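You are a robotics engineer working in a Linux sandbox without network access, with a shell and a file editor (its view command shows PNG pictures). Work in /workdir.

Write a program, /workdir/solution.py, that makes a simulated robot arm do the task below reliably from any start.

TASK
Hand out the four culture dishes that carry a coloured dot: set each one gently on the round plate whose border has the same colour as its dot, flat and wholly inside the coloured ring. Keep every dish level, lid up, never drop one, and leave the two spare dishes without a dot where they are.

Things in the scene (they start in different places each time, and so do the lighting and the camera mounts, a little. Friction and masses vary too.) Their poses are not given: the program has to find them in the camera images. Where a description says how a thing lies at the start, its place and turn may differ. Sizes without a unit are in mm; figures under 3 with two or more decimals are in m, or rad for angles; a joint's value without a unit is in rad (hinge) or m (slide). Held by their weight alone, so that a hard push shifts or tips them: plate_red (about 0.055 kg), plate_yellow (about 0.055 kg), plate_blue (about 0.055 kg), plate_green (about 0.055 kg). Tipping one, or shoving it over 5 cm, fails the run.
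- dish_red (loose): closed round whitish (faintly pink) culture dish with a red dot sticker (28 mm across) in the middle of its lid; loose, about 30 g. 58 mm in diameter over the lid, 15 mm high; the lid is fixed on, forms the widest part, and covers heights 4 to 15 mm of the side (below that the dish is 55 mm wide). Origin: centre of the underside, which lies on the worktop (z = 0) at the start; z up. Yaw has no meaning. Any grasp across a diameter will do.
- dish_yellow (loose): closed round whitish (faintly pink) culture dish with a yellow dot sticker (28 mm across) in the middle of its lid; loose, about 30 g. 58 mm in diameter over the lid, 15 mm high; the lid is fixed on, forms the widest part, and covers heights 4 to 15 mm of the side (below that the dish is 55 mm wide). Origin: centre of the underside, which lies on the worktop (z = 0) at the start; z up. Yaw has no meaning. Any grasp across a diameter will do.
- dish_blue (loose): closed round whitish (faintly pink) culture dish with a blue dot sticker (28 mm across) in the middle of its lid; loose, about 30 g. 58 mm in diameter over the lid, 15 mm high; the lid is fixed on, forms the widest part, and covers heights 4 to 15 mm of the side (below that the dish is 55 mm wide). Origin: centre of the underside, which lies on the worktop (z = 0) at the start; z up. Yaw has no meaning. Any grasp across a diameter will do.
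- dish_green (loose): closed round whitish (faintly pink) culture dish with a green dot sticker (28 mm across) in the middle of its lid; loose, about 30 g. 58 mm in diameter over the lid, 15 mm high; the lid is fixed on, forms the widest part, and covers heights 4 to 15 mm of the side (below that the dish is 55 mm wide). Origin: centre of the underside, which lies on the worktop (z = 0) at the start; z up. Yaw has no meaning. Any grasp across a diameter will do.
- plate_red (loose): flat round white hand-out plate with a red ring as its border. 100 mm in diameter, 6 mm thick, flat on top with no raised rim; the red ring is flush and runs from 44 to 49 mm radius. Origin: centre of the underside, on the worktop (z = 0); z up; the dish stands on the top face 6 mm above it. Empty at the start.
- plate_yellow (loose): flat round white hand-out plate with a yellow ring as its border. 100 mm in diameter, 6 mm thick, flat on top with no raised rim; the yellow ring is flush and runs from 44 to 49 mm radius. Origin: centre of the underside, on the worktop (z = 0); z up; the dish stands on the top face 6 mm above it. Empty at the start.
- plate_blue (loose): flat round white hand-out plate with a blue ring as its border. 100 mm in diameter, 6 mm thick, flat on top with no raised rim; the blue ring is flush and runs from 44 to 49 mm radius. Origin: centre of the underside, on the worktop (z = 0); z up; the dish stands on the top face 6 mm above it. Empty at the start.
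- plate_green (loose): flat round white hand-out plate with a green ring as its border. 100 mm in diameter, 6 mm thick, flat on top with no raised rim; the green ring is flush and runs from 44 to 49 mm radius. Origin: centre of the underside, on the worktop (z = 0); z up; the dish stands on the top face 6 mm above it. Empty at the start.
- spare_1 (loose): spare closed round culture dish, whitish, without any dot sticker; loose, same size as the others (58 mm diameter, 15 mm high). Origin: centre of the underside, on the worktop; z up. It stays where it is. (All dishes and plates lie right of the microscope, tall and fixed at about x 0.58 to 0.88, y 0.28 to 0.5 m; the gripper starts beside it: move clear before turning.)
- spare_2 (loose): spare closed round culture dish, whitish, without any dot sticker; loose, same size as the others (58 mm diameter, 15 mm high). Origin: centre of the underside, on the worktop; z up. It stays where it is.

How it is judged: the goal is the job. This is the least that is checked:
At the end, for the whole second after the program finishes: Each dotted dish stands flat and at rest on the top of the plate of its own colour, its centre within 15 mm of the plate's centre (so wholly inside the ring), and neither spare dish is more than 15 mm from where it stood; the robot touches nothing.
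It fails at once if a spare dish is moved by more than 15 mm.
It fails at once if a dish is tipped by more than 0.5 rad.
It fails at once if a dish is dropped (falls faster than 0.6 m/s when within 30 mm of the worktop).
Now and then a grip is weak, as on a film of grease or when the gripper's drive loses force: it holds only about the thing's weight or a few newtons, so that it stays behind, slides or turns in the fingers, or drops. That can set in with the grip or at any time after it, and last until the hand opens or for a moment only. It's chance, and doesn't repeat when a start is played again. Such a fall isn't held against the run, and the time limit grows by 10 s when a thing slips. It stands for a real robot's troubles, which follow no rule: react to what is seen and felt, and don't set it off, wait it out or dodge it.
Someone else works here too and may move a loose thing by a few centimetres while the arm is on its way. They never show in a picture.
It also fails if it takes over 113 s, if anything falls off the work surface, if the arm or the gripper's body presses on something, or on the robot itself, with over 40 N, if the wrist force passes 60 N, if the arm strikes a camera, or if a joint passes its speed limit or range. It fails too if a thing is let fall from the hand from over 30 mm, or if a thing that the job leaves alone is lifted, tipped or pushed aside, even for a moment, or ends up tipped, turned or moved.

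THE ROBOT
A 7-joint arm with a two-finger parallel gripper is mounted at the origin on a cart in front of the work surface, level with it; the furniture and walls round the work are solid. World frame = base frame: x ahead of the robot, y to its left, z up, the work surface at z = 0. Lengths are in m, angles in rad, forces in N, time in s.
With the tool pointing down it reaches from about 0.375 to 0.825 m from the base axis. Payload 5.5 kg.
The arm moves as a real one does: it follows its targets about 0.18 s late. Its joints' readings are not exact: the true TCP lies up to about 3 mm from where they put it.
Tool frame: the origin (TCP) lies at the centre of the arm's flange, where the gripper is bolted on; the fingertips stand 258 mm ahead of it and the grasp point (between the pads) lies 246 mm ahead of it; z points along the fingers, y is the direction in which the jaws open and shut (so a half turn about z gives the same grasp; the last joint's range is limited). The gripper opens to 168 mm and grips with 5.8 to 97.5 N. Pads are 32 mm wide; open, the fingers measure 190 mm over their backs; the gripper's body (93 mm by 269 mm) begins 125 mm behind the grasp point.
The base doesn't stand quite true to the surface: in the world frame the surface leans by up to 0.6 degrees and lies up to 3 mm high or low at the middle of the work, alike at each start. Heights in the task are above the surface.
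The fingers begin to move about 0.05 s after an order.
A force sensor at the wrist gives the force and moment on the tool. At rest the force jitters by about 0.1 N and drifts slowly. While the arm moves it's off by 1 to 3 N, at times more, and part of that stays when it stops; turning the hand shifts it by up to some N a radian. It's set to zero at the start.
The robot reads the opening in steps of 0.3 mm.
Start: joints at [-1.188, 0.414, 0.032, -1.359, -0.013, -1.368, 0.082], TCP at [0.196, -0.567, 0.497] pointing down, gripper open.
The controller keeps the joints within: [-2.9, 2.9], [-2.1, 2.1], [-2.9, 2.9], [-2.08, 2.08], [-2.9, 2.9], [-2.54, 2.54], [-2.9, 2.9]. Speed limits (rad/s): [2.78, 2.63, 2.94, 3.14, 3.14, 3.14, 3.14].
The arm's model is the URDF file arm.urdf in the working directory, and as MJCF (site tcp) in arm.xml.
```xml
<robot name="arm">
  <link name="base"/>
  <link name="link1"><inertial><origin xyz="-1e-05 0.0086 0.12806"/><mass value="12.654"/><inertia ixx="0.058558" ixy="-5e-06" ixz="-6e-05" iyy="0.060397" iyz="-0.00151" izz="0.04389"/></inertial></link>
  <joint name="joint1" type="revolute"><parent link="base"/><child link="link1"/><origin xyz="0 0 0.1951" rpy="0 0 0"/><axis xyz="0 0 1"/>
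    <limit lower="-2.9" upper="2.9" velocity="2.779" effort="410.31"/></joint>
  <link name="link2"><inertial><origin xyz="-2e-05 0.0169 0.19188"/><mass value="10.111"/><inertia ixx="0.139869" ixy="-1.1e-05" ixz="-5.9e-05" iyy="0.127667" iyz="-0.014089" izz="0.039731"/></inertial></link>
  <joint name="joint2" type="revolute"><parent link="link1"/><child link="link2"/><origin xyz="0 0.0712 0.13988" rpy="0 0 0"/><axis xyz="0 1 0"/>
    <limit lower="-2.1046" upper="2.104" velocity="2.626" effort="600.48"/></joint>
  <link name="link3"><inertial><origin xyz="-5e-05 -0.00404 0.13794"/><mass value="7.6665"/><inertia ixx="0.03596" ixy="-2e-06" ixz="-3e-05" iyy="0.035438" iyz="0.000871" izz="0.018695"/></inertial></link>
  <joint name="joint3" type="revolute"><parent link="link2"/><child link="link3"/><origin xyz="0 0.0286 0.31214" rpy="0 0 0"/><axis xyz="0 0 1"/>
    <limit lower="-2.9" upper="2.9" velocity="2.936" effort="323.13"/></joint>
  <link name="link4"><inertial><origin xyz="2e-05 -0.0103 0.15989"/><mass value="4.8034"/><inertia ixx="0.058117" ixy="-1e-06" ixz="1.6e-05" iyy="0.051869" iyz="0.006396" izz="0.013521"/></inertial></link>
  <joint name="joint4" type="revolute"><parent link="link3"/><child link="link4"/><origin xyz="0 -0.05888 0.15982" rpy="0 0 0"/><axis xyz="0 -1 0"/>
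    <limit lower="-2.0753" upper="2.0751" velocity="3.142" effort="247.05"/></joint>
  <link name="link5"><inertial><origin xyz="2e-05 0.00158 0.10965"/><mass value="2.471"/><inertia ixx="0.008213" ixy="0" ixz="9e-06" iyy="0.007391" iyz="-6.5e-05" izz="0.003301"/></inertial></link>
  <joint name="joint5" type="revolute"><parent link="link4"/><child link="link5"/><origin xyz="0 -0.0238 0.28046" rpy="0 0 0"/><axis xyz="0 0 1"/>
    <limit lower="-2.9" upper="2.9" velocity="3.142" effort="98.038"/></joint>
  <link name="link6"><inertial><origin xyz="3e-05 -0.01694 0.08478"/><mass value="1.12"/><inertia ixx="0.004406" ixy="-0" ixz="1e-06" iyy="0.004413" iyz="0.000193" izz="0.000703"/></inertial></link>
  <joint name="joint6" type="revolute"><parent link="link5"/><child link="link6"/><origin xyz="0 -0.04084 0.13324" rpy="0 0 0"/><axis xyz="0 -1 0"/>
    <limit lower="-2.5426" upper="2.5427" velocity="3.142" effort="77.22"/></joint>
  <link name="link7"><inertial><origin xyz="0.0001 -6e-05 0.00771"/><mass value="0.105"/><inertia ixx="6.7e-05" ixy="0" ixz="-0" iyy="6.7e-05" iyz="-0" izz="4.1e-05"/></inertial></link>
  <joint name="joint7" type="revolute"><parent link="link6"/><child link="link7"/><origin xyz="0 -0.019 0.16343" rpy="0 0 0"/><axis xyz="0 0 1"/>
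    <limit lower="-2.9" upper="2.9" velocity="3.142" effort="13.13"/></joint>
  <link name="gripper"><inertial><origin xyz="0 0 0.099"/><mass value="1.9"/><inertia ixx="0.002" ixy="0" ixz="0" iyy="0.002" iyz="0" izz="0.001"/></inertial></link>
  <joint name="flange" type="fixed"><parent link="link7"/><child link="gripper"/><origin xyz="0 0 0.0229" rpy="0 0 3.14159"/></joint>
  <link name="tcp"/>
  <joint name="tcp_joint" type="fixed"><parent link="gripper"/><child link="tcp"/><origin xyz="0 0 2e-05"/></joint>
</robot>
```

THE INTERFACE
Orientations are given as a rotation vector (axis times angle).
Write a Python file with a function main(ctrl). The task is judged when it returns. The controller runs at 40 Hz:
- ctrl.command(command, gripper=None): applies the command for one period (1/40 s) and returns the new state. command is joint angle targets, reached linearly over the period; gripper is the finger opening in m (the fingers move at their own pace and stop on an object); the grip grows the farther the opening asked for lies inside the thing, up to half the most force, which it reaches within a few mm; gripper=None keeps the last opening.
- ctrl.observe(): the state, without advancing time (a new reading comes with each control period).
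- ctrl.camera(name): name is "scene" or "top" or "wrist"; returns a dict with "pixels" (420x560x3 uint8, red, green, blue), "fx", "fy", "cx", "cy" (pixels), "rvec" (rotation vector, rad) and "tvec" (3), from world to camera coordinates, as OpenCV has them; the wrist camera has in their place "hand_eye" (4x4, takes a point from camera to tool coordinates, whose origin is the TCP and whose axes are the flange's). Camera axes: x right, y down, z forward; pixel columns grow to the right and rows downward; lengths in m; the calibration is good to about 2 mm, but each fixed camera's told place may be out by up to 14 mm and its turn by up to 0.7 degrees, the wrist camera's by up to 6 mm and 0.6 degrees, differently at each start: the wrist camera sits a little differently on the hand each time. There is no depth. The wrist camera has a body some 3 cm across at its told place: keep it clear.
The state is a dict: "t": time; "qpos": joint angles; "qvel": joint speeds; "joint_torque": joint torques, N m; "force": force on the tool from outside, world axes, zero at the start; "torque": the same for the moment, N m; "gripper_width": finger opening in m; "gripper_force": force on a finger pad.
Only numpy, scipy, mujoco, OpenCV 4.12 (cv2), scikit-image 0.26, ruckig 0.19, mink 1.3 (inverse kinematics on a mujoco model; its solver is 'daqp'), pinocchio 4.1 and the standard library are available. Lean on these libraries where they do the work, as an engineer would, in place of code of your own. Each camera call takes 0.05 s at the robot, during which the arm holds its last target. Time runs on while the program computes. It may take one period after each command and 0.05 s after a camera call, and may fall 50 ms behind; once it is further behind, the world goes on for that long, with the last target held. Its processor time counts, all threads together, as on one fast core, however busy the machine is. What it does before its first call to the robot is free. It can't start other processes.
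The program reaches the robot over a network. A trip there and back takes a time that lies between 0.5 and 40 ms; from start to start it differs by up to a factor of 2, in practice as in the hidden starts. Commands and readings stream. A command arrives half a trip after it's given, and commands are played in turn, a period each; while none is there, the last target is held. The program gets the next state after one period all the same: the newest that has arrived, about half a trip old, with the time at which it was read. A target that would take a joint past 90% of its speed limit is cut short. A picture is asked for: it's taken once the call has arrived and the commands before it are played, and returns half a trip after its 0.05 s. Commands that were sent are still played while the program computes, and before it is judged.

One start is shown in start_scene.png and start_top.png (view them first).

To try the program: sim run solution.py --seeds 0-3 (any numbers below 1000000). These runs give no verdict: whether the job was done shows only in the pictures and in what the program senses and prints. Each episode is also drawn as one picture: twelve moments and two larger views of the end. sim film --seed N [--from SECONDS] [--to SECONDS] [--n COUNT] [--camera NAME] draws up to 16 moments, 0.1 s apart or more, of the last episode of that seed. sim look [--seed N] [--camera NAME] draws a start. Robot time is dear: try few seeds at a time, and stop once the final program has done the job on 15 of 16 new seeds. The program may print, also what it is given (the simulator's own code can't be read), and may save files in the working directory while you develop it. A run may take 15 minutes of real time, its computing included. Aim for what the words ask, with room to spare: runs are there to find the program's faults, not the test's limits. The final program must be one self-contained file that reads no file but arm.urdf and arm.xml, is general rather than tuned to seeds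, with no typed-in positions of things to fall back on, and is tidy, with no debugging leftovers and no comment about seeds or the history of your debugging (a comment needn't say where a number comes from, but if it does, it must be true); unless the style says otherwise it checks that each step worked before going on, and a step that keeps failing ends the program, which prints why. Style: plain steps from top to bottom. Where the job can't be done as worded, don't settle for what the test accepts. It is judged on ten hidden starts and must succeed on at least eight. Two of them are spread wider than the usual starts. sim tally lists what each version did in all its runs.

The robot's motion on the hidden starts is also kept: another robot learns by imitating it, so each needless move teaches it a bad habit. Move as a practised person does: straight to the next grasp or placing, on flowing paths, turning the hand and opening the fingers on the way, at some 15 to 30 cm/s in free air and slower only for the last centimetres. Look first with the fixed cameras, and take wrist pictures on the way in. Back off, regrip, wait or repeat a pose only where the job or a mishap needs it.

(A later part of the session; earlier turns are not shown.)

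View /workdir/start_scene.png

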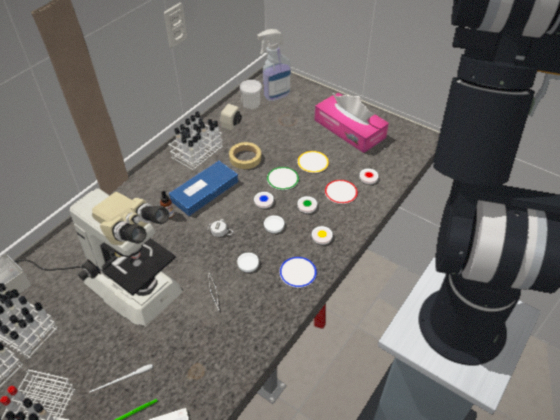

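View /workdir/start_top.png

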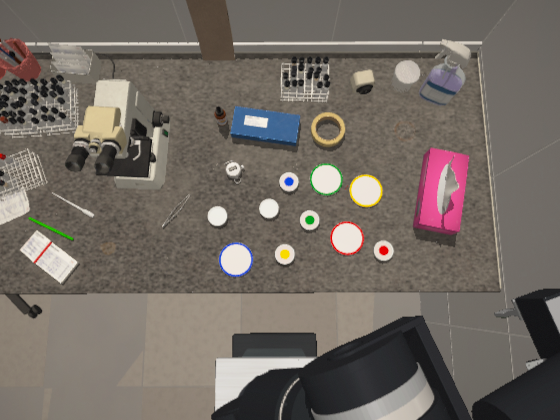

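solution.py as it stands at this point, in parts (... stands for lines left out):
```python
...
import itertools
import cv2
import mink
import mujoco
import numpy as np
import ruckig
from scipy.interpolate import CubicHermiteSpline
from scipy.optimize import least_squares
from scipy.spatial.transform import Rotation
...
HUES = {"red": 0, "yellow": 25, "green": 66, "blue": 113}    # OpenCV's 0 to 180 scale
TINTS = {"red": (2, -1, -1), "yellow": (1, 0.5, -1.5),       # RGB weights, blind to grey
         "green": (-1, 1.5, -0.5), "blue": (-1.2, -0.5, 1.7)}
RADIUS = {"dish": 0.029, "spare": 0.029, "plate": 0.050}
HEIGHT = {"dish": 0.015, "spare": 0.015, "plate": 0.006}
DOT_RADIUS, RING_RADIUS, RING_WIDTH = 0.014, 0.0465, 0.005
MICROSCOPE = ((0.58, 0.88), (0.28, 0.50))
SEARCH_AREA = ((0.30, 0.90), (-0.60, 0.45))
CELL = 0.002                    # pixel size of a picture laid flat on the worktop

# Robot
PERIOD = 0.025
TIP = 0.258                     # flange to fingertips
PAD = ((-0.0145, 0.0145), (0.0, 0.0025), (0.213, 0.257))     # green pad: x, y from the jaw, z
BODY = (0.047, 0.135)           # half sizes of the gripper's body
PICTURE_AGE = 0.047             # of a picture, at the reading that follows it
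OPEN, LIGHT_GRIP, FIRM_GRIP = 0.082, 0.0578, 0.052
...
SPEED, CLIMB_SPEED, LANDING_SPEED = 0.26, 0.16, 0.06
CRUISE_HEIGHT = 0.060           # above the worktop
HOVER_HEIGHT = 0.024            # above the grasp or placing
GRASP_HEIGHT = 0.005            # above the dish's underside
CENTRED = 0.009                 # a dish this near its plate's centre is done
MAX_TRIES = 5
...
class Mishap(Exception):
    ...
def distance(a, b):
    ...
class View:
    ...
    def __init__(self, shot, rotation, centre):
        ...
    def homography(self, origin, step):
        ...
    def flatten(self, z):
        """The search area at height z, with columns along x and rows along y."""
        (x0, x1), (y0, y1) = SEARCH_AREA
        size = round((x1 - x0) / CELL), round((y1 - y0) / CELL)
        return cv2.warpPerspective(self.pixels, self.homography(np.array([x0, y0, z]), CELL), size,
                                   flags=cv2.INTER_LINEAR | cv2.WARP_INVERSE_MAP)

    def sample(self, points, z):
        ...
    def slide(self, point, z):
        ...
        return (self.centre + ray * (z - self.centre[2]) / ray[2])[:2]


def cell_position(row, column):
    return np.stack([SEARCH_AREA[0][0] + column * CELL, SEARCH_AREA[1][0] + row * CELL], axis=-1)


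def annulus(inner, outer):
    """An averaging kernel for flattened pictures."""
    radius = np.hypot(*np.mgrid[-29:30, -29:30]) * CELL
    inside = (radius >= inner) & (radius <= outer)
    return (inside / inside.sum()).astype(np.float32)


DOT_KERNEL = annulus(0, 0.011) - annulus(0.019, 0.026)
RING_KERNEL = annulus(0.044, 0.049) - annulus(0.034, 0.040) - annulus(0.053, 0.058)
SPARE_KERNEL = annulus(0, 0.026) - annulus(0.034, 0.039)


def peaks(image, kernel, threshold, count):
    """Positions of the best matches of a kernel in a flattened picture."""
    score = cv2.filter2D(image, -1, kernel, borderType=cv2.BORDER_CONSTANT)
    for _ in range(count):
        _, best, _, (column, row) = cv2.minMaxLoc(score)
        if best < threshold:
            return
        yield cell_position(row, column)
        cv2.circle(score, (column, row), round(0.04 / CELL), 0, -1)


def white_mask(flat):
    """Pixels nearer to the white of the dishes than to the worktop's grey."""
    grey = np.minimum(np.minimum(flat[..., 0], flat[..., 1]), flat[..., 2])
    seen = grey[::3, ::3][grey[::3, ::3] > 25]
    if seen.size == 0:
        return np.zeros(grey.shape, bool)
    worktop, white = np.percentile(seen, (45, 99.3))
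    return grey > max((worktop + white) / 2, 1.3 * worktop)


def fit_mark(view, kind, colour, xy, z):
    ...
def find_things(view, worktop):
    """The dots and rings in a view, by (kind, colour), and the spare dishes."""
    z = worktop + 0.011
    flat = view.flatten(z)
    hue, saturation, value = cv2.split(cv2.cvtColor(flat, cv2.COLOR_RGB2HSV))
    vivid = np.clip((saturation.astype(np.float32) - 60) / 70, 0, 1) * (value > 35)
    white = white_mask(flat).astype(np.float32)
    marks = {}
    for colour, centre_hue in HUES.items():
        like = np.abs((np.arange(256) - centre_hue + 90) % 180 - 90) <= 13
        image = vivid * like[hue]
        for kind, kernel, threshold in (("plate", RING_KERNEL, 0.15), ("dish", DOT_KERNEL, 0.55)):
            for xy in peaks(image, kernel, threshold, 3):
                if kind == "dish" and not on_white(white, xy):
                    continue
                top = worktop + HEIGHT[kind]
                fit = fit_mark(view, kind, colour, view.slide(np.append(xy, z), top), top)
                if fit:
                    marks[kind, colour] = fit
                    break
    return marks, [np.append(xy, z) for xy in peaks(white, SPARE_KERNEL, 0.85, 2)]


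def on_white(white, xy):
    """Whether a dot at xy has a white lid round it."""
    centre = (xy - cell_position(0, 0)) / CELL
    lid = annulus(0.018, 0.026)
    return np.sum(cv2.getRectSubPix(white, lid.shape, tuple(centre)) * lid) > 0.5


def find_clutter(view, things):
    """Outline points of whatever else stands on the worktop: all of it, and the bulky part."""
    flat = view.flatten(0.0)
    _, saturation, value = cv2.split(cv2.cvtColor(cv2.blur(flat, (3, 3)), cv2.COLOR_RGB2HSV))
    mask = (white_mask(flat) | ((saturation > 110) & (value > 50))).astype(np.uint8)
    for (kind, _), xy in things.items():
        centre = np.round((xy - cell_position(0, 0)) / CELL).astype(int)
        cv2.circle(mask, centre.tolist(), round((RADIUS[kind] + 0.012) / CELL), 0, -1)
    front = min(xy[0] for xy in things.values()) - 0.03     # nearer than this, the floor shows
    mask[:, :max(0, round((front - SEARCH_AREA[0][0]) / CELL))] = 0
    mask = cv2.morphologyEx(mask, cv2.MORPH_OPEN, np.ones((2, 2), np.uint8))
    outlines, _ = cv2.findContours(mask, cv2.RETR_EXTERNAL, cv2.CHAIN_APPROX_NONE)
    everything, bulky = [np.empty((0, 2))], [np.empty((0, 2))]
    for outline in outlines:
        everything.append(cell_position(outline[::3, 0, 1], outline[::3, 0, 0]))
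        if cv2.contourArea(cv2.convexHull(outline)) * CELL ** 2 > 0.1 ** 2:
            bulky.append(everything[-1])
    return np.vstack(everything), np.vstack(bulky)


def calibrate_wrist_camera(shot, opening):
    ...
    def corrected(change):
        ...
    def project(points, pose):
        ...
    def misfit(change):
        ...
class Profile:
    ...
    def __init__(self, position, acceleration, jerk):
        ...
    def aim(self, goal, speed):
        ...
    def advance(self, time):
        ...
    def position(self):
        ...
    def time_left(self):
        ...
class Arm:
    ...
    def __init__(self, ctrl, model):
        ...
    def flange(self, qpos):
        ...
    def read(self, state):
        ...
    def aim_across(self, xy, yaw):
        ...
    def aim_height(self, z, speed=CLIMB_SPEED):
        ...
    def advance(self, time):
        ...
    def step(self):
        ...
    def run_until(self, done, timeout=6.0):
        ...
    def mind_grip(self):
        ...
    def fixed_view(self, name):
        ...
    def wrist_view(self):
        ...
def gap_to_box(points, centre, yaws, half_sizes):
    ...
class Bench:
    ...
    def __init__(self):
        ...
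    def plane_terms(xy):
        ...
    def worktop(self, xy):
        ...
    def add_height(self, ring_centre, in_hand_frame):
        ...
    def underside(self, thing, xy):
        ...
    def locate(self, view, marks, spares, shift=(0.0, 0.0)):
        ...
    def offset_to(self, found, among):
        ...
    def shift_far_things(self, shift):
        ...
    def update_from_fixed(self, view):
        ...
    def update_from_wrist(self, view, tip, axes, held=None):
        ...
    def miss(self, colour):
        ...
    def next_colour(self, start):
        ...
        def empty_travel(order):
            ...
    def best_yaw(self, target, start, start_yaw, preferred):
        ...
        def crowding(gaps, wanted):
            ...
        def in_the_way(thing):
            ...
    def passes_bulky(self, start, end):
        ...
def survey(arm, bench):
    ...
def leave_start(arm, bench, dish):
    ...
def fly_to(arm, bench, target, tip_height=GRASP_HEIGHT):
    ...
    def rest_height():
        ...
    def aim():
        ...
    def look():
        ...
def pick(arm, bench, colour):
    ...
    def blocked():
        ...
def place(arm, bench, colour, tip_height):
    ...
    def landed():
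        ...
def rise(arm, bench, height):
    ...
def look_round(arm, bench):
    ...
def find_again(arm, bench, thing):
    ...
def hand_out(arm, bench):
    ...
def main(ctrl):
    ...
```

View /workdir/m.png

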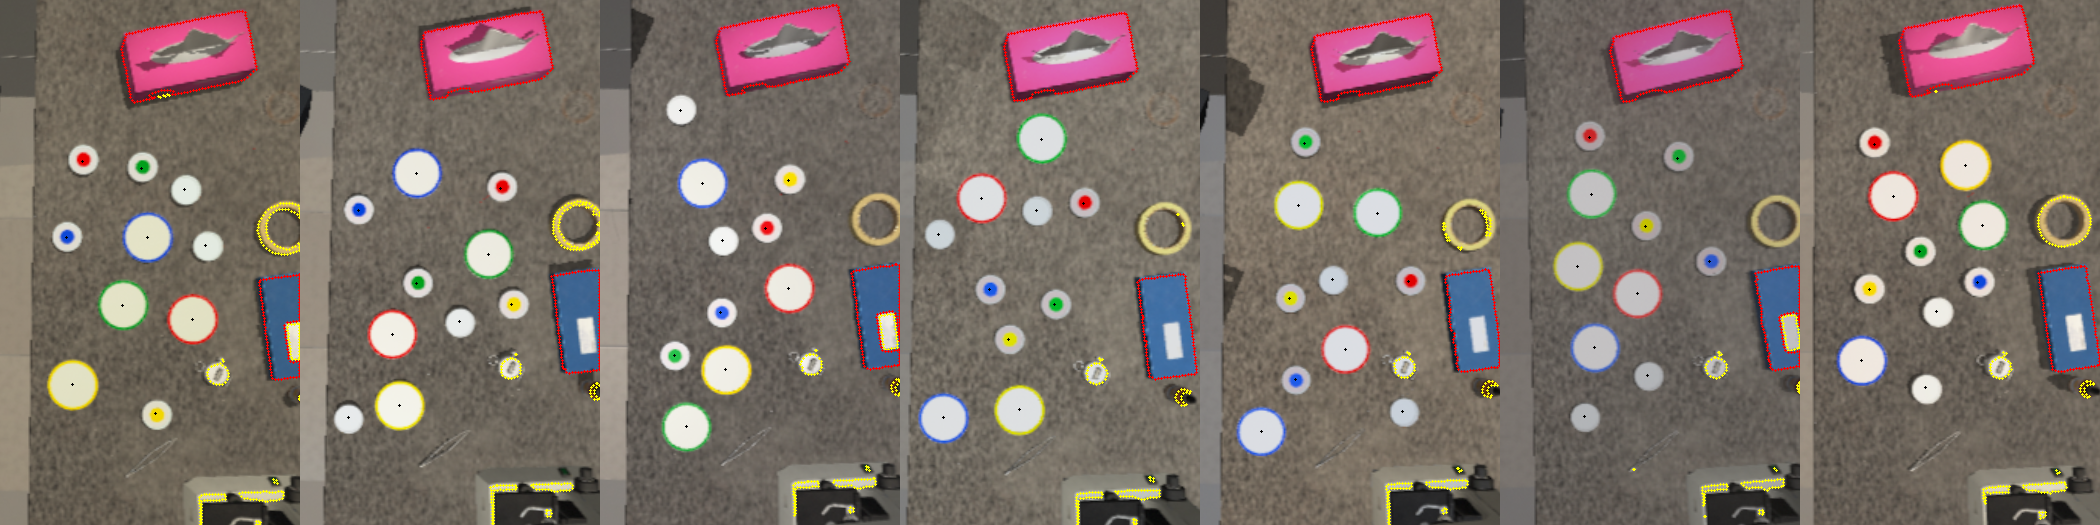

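```bash
cd /workdir; python - <<'E'
s=open('solution.py').read()
a=s.index('def annulus');b=s.index('def white_mask')
s=s[:a]+'''def annulus(inner, outer):
    """An averaging kernel for flattened pictures."""
    radius = np.hypot(*np.mgrid[-20:21, -20:21]) * CELL
    inside = (radius >= inner) & (radius <= outer)
    return (inside / inside.sum()).astype(np.float32)


LID_KERNEL = annulus(0.018, 0.026)
DOT_KERNEL = annulus(0, 0.011) - LID_KERNEL
RING_KERNEL = annulus(0.044, 0.049) - annulus(0.034, 0.040) - annulus(0.053, 0.058)
SPARE_KERNEL = annulus(0, 0.026) - annulus(0.034, 0.039)


def peaks(image, kernel, threshold, count):
    """Positions of the best matches of a kernel in a flattened picture."""
    score = cv2.filter2D(image, -1, kernel, borderType=cv2.BORDER_CONSTANT)
    for _ in range(count):
        _, best, _, (column, row) = cv2.minMaxLoc(score)
        if best < threshold:
            return
        yield cell_position(row, column)
        cv2.circle(score, (column, row), round(0.04 / CELL), 0, -1)


'''+s[b:]
s=s.replace('CELL = 0.002 ','CELL = 0.003 ')
s=s.replace('''    lid = annulus(0.018, 0.026)
    return np.sum(cv2.getRectSubPix(white, lid.shape, tuple(centre)) * lid) > 0.5''','''    return np.sum(cv2.getRectSubPix(white, LID_KERNEL.shape, tuple(centre)) * LID_KERNEL) > 0.5''')
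s=s.replace('''    mask = (white_mask(flat) | ((saturation > 110) & (value > 50))).astype(np.uint8)''','''    bright = value > 1.45 * np.median(value)
    mask = (white_mask(flat) | bright | ((saturation > 110) & (value > 50))).astype(np.uint8)''')
s=s.replace("outline[::3, 0, 1], outline[::3, 0, 0]","outline[::2, 0, 1], outline[::2, 0, 0]")
open('solution.py','w').write(s)
E
python -m cProfile -s tottime dev/f.py | cut -c1-200| head -60
```

```text
383 215
top 75 [0. 0.] db[427.1  24.9] dg[ 541.9 -301.9] dr[537.6  42.9] dy[ 550.1 -192.9] pb[ 686.5 -133.8] pg[604.1 -43.5] pr[542.5 183.3] py[ 427.2 -257.2] s0[ 702. -249.] s1[438. 219.]
scene 72 [24.7 -2.5] db[428.4  23.1] dg[ 542.9 -300.5] dr[537.8  41.9] dy[ 550.7 -192.3] pb[ 685.5 -132.4] pg[603.6 -43.6] pr[542.3 181.7] py[ 429.2 -257.2] s0[ 699.7 -242.5] s1[435.7 216.5]
cal 0.03925630099999999
moving 52 [-2.9 -1.   0. ] dg[ 538.2 -299.4] dy[ 544.8 -191.7] py[ 423.1 -257.1]
moving 61 [-2.3 -0.3 -0.6] dg[ 539.4 -297.3] dy[ 546.1 -189.1] pb[ 681.6 -128.5] pg[598.  -40.8] py[ 424.8 -255. ] s0[ 696. -240.]
still 61 [-1.7 -0.3 -0.6] dg[ 538.3 -298.1] dy[ 545.3 -189.9] pb[ 680.7 -129.8] pg[597.3 -41.6] py[ 424.  -255.6] s0[ 696. -243.]
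moving 61 [-1.4 -0.4 -0.7] dg[ 538.4 -297.9] dy[ 545.3 -189.8] pb[ 680.6 -129.4] pg[597.3 -41.1] py[ 424.2 -255.4] s0[ 696. -240.]
moving 63 [-1.4 -0.8 -1.2] dg[ 538.8 -296.9] dr[529.5  45.1] dy[ 545.4 -188.8] pb[ 680.3 -128. ] pg[596.9 -39.8] py[ 424.9 -254.4]
still 63 [-1.3 -0.6 -0.9] dg[ 537.8 -297.4] dr[529.9  45.1] dy[ 544.8 -189.3] pb[ 680.2 -129.2] pg[597.1 -40.3] py[ 424.1 -254.2]
still 50 [-0.8 -0.4 -0.7] pb[ 680.  -129.2] pg[596.8 -40. ] s0[ 693. -243.]
moving 56 [-0.7 -0.6 -0.9] dg[ 538.5 -296.9] dy[ 545.4 -189.3] pb[ 680.3 -129.4] pg[597.4 -40.6] s0[ 696. -243.]
moving 65 [-0.7 -0.5 -0.9] db[422.5  25.2] dr[532.   44.4] dy[ 546.  -190.2] pb[ 681.6 -130.8] pg[598.9 -41.5] py[ 425.1 -254.4] s0[ 696. -246.]
still 53 [-0.7 -0.5 -0.9] db[419.9  25.7] dy[ 544.7 -189.4] pg[597.  -40.5]
moving 59 [-0.7 -0.5 -0.9] db[419.9  25.6] dy[ 544.7 -189.3] pb[ 679.6 -129.4] pg[597.  -40.5]
moving 57 [-0.8 -0.4 -0.5] dr[531.1  46.5] dy[ 544.7 -187.7] pb[ 679.9 -128.5] pg[597.3 -39.4] pr[534.4 185.9]
still 55 [-0.8 -0.4 -0.5] dr[529.2  44.9] pb[ 679.7 -127.9] pg[596.9 -39.7] pr[533.4 185.1]
top 67 [-5.3  2.9] db[421.6  28. ] dg[ 535.8 -297.7] dr[532.   45.7] dy[ 544.1 -189.2] pb[ 680.3 -130.5] pg[598.1 -40.5] py[ 421.6 -253.3] s0[ 696.7 -246.1]
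scene 68 [20.9 -1.5] db[423.5  26.1] dg[ 536.5 -294.3] dr[533.5  44.7] dy[ 544.8 -187.6] pb[ 679.5 -128.5] pg[598.  -40.5] pr[538.2 182.9] py[ 423.6 -251.7] s0[ 695.9 -241.5] s1[431.9 217.5]
still 47 [-0.8 -0.4 -0.5] pg[597.  -39.8]
still 58 [-0.8 -0.4 -0.5] dr[529.7  45.5] pb[ 679.3 -128.4] pg[596.7 -40. ] pr[533.2 184.9]
still 60 [-0.8 -0.4 -0.6] dr[529.6  45.4] pb[ 679.3 -128.4] pg[596.7 -40.1] pr[533.2 185. ]
still 54 [-0.8 -0.5 -0.6] dr[529.4  45.5] pg[596.4 -40. ] pr[532.9 185. ]
held 54 [-0.8 -0.5 -0.6] pg[596.6 -39.9] pr[533.  185.1]
held 58 [-0.8 -0.5 -0.6] pb[ 679.4 -128.5] pg[596.8 -40.1] pr[533.2 185. ]
moving 55 [-0.8 -0.5 -0.6] dr[513.   70.2] pb[ 679.1 -128.1] pg[596.4 -39.9] pr[532.9 185.2]
held 49 [-0.8 -0.5 -0.6] pg[596.4 -38.8] pr[532.9 185.4]
held 52 [-0.8 -0.5 -0.6] pr[532.8 185.4]
placed 50 [-0.8 -0.5 -0.6] dr[532.1 183.9] pg[596.4 -38.8] pr[533.  185.3] s1[432. 219.]
top 61 [-5.5  2.9] db[421.4  27.7] dg[ 535.5 -297.8] dy[ 543.8 -189.3] pb[ 680.  -130.6] pg[598.  -40.6] pr[536.4 186.2] py[ 421.3 -253.4] s0[ 696.5 -246.1]
scene 52 [20.  -0.3] db[423.4  25.9] dg[ 535.6 -293.1] dr[537.2 182.5] dy[ 544.  -186.4] pg[597.  -39.4] pr[537.7 184. ] py[ 422.8 -250.5] s1[431.  218.7]
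-1.2 0.0026204170000001525
pics/look_1.png 10
pics/look_2.png 10
pics/look_3.png 10
pics/look_4.png 10
pics/look_5.png 10
pics/look_6.png 10
start_top.png 10
         981253 function calls (962821 primitive calls) in 3.925 seconds

   Ordered by: internal time

   ncalls  tottime  percall  cumtime  percall filename:lineno(function)
      378    1.563    0.004    1.563    0.004 {filter2D}
      246    0.209    0.001    0.622    0.003 solution.py:130(fit_mark)
  107/104    0.106    0.001    0.111    0.001 {built-in method _imp.create_dynamic}
      589    0.097    0.000    0.097    0.000 {built-in method marshal.loads}
     2160    0.088    0.000    0.138    0.000 _linalg.py:2442(lstsq)
       42    0.076    0.002    2.455    0.058 solution.py:173(find_things)
       57    0.073    0.001    0.073    0.001 {warpPerspective}
   107/88    0.066    0.001    0.129    0.001 {built-in method _imp.exec_dynamic}
        7    0.057    0.008    0.057    0.008 {imread}
     8434    0.045    0.000    0.045    0.000 {method 'reduce' of 'numpy.ufunc' objects}
      726    0.042    0.000    0.042    0.000 {remap}
     1097    0.038    0.000    0.038    0.000 {method 'read' of '_io.BufferedReader' objects}
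        1    0.034    0.034    0.034    0.034 {built-in method _pickle.load}
        1    0.033    0.033    0.033    0.033 {imwrite}
     4767    0.028    0.000    0.038    0.000 shape_base.py:380(stack)
     2994    0.026    0.000    0.059    0.000 _methods.py:117(_mean)
```

```bash
cd /workdir; python - <<'E'
s=open('solution.py').read()
a=s.index('def annulus');b=s.index('def white_mask')
s=s[:a]+'''def annulus(inner, outer):
    """The spectrum of a kernel that averages a flattened picture over an annulus."""
    x, y = (np.fft.fftfreq(size) * size * CELL for size in GRID)
    radius = np.hypot(x, y[:, None])
    inside = (radius >= inner) & (radius <= outer)
    return cv2.dft((inside / inside.sum()).astype(np.float32))


LID_KERNEL = annulus(0.018, 0.026)
DOT_KERNEL = annulus(0, 0.011) - LID_KERNEL
RING_KERNEL = annulus(0.044, 0.049) - annulus(0.034, 0.040) - annulus(0.053, 0.058)
SPARE_KERNEL = annulus(0, 0.026) - annulus(0.034, 0.039)


def match(spectrum, kernel):
    """How well a flattened picture, given by its spectrum, matches a kernel at each place."""
    return cv2.idft(cv2.mulSpectrums(spectrum, kernel, 0), flags=cv2.DFT_SCALE | cv2.DFT_REAL_OUTPUT)


def peaks(score, threshold, count):
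    """Positions of the best separate matches."""
    for _ in range(count):
        _, best, _, (column, row) = cv2.minMaxLoc(score)
        if best < threshold:
            return
        yield cell_position(row, column)
        cv2.circle(score, (column, row), round(0.04 / CELL), 0, -1)


'''+s[b:]
a=s.index('    white = white_mask(flat).astype');b=s.index('def find_clutter')
s=s[:a]+'''    white = cv2.dft(white_mask(flat).astype(np.float32))
    on_lid = match(white, LID_KERNEL) > 0.5
    marks = {}
    for colour, centre_hue in HUES.items():
        like = np.abs((np.arange(256) - centre_hue + 90) % 180 - 90) <= 13
        coloured = cv2.dft(vivid * like[hue])
        for kind, score, threshold in (("plate", match(coloured, RING_KERNEL), 0.15),
                                       ("dish", match(coloured, DOT_KERNEL) * on_lid, 0.55)):
            top = worktop + HEIGHT[kind]
            for xy in peaks(score, threshold, 3):
                fit = fit_mark(view, kind, colour, view.slide(np.append(xy, z), top), top)
                if fit:
                    marks[kind, colour] = fit
                    break
    return marks, [np.append(xy, z) for xy in peaks(match(white, SPARE_KERNEL), 0.85, 2)]


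'''+s[b:]
s=s.replace('''        (x0, x1), (y0, y1) = SEARCH_AREA
        size = round((x1 - x0) / CELL), round((y1 - y0) / CELL)
        return cv2.warpPerspective(self.pixels, self.homography(np.array([x0, y0, z]), CELL), size,''','''        corner = np.append(cell_position(0, 0), z)
        return cv2.warpPerspective(self.pixels, self.homography(corner, CELL), GRID,''')
s=s.replace("(-0.60, 0.45))","(-0.63, 0.45))").replace("flat on the worktop\n","flat on the worktop\nGRID = tuple(round((high - low) / CELL) for low, high in SEARCH_AREA)\n")
open('solution.py','w').write(s)
E
python dev/f.py | cut -c1-160
cat > dbg.py <<'E'
import pickle,os,time,traceback
exec(open('solution.py').read())
_main=main
class Spy:
    def __init__(s,c): s.c=c;s.log=[];s.pics=[]
    def observe(s): return s.c.observe()
    def command(s,q,g=None):
        r=s.c.command(q,g);s.log.append(dict(r,qc=np.array(q),g=g));return r
    def camera(s,n):
        b=s.c.observe();r=s.c.camera(n);s.pics.append(dict(name=n,cam=r,before=b,after=s.c.observe()));return r
_u=Bench.update_from_wrist
def _upd(self,view,tip,axes,held=None):
    old=dict(self.things);first=len(self.seen_close)<3;f=_u(self,view,tip,axes,held)
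    SPY.pics[-1].update(found=f,tip=tip,plane=self.plane.copy())
    for k in f:
        if distance(f[k],old[k])>(.02 if first else .008): print('   moved',round(SPY.pics[-1]['after']['t'],1),k,((f[k]-old[k])*1e3).round(),'hand',(tip*1e3).round(),'to',(f[k]*1e3).round())
    return f
Bench.update_from_wrist=_upd
def main(ctrl):
    global SPY
    SPY=Spy(ctrl)
    try: _main(SPY)
    except Exception: traceback.print_exc()
    n='dev/log_%d.pkl'%int(time.time()*100%1e8);pickle.dump(dict(log=SPY.log,pics=SPY.pics),open(n,'wb'));print(n)
E
sim run dbg.py --seeds 0-1
```

```text
382 214
top 29 [0. 0.] db[427.1  24.9] dg[ 541.9 -301.9] dr[537.6  42.9] dy[ 550.1 -192.9] pb[ 686.5 -133.8] pg[604.1 -43.5] pr[542.5 183.3] py[ 427.2 -257.2] s0[ 702. 
scene 26 [24.3 -2.5] db[428.   23.1] dg[ 542.5 -300.5] dr[537.4  41.9] dy[ 550.3 -192.3] pb[ 685.1 -132.4] pg[603.3 -43.6] pr[541.9 181.7] py[ 428.8 -257.2] s0[
cal 0.02851612300000017
moving 17 [-2.9 -1.   0. ] dg[ 538.3 -299.4] dy[ 544.8 -191.7] py[ 423.1 -257.1]
moving 21 [-2.4 -0.3 -0.6] dg[ 539.4 -297.3] dy[ 546.1 -189.1] pb[ 681.7 -128.5] pg[598.  -40.8] py[ 424.8 -255. ] s0[ 696. -240.]
still 21 [-1.8 -0.3 -0.6] dg[ 538.3 -298.1] dy[ 545.3 -189.9] pb[ 680.7 -129.7] pg[597.3 -41.6] py[ 424.  -255.6] s0[ 696. -243.]
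moving 23 [-1.4 -0.4 -0.7] dg[ 538.4 -297.9] dy[ 545.3 -189.8] pb[ 680.6 -129.4] pg[597.3 -41.1] py[ 424.2 -255.4] s0[ 696. -240.]
moving 23 [-1.4 -0.8 -1.2] dg[ 538.8 -296.9] dr[529.5  45.1] dy[ 545.4 -188.8] pb[ 680.3 -128. ] pg[596.9 -39.8] py[ 424.9 -254.4]
still 23 [-1.3 -0.6 -0.9] dg[ 537.8 -297.4] dr[529.9  45.1] dy[ 544.8 -189.3] pb[ 680.2 -129.2] pg[597.1 -40.3] py[ 424.1 -254.2]
still 16 [-0.8 -0.4 -0.7] pb[ 680.  -129.2] pg[596.8 -40. ] s0[ 693. -243.]
moving 20 [-0.7 -0.6 -0.9] dg[ 538.5 -296.9] dy[ 545.4 -189.3] pb[ 680.3 -129.4] pg[597.4 -40.6] s0[ 696. -240.]
moving 26 [-0.7 -0.5 -0.9] db[422.5  25.2] dr[532.   44.4] dy[ 546.  -190.2] pb[ 681.6 -130.8] pg[598.9 -41.5] py[ 425.1 -254.4] s0[ 696. -246.]
still 17 [-0.7 -0.5 -0.9] db[419.9  25.7] dy[ 544.7 -189.4] pg[597.  -40.5]
moving 22 [-0.7 -0.5 -0.9] db[419.9  25.6] dg[ 537.2 -296.8] dy[ 544.7 -189.3] pb[ 679.6 -129.4] pg[597.  -40.5]
moving 20 [-0.8 -0.4 -0.5] dr[531.1  46.5] dy[ 544.7 -187.7] pb[ 679.9 -128.5] pg[597.3 -39.4] pr[534.4 185.9]
still 18 [-0.8 -0.4 -0.5] dr[529.2  44.9] pb[ 679.7 -127.9] pg[596.9 -39.7] pr[533.4 185.1]
top 25 [-5.9  2.9] db[420.9  28. ] dg[ 535.1 -297.7] dr[531.4  45.7] dy[ 543.4 -189.2] pb[ 679.6 -130.5] pg[597.4 -40.5] py[ 420.9 -253.3] s0[ 696.1 -246.1]
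scene 27 [20.9 -1.5] db[423.5  26.1] dg[ 536.5 -294.3] dr[533.5  44.8] dy[ 544.8 -187.6] pb[ 679.5 -128.5] pg[598.  -40.5] pr[538.2 182.9] py[ 423.6 -251.7] s0[
still 15 [-0.8 -0.4 -0.5] pg[597.  -39.8]
still 21 [-0.8 -0.4 -0.5] dr[529.7  45.5] pb[ 679.3 -128.4] pg[596.7 -40. ] pr[533.2 184.9]
still 20 [-0.8 -0.4 -0.6] dr[529.6  45.4] pb[ 679.3 -128.4] pg[596.7 -40.1] pr[533.2 185. ]
still 17 [-0.8 -0.5 -0.6] dr[529.4  45.5] pg[596.4 -40. ] pr[532.9 185. ]
held 17 [-0.8 -0.5 -0.6] pg[596.6 -39.9] pr[533.  185.1]
held 20 [-0.8 -0.5 -0.6] pb[ 679.4 -128.5] pg[596.8 -40.1] pr[533.2 184.9]
moving 18 [-0.8 -0.5 -0.6] dr[513.   70.2] pb[ 679.1 -128.1] pg[596.4 -39.9] pr[532.9 185.2]
held 17 [-0.8 -0.5 -0.6] pg[596.3 -38.8] pr[532.9 185.4]
held 15 [-0.8 -0.5 -0.6] pr[532.8 185.4]
placed 18 [-0.8 -0.5 -0.6] dr[532.1 183.9] pg[596.4 -38.8] pr[533.  185.3] s1[432. 219.]
top 25 [-5.5  2.9] db[421.4  27.7] dg[ 535.5 -297.8] dy[ 543.8 -189.3] pb[ 680.  -130.5] pg[598.  -40.5] pr[536.4 186.3] py[ 421.3 -253.3] s0[ 696.5 -246.1]
scene 25 [20.  -1.1] db[423.4  25.1] dg[ 535.6 -294. ] dr[537.2 181.7] dy[ 544.  -187.2] pg[597.  -40.2] pr[537.7 183.1] py[ 422.7 -251.4] s1[431.  217.9]
-1.2 0.0025804100000001995
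pics/look_1.png 10
pics/look_2.png 10
pics/look_3.png 10
pics/look_4.png 10
pics/look_5.png 10
pics/look_6.png 10
start_top.png 10
seed 0: ran (25.11 s)
  peaks (forces smoothed over 0.04 s; joint_speed as a share of its limit): {'wrist_N': 19.61, 'joint_speed': 0.3}
  printed:
    7.2 s: green dish set down, 0.8 mm from its plate's centre
    12.2 s: red dish set down, 0.8 mm from its plate's centre
    17.9 s: blue dish set down, 0.1 mm from its plate's centre
    23.0 s: yellow dish set down, 1.2 mm from its plate's centre
    Done: red 0.8 mm, yellow 1.2 mm, green 1.2 mm, blue 0.2 mm from the plate's centre
    dev/log_21455278.pkl
seed 1: ran (14.06 s)
  peaks (forces smoothed over 0.04 s; joint_speed as a share of its limit): {'wrist_N': 57.97, 'joint_speed': 0.19}
  printed:
    3.7 s: red dish: the fingers did not close on the dish
    5.8 s: red dish: the fingers did not close on the dish
    7.8 s: red dish: the fingers did not close on the dish
    9.9 s: red dish: the fingers did not close on the dish
    12.0 s: red dish: the fingers did not close on the dish
    Stopped: the red dish is not on its plate after 5 tries
    dev/log_21453618.pkl
seed 0 drawn, picture: /workdir/pics/film_4_0.png
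seed 1 drawn, picture: /workdir/pics/film_4_1.png
2 run
```

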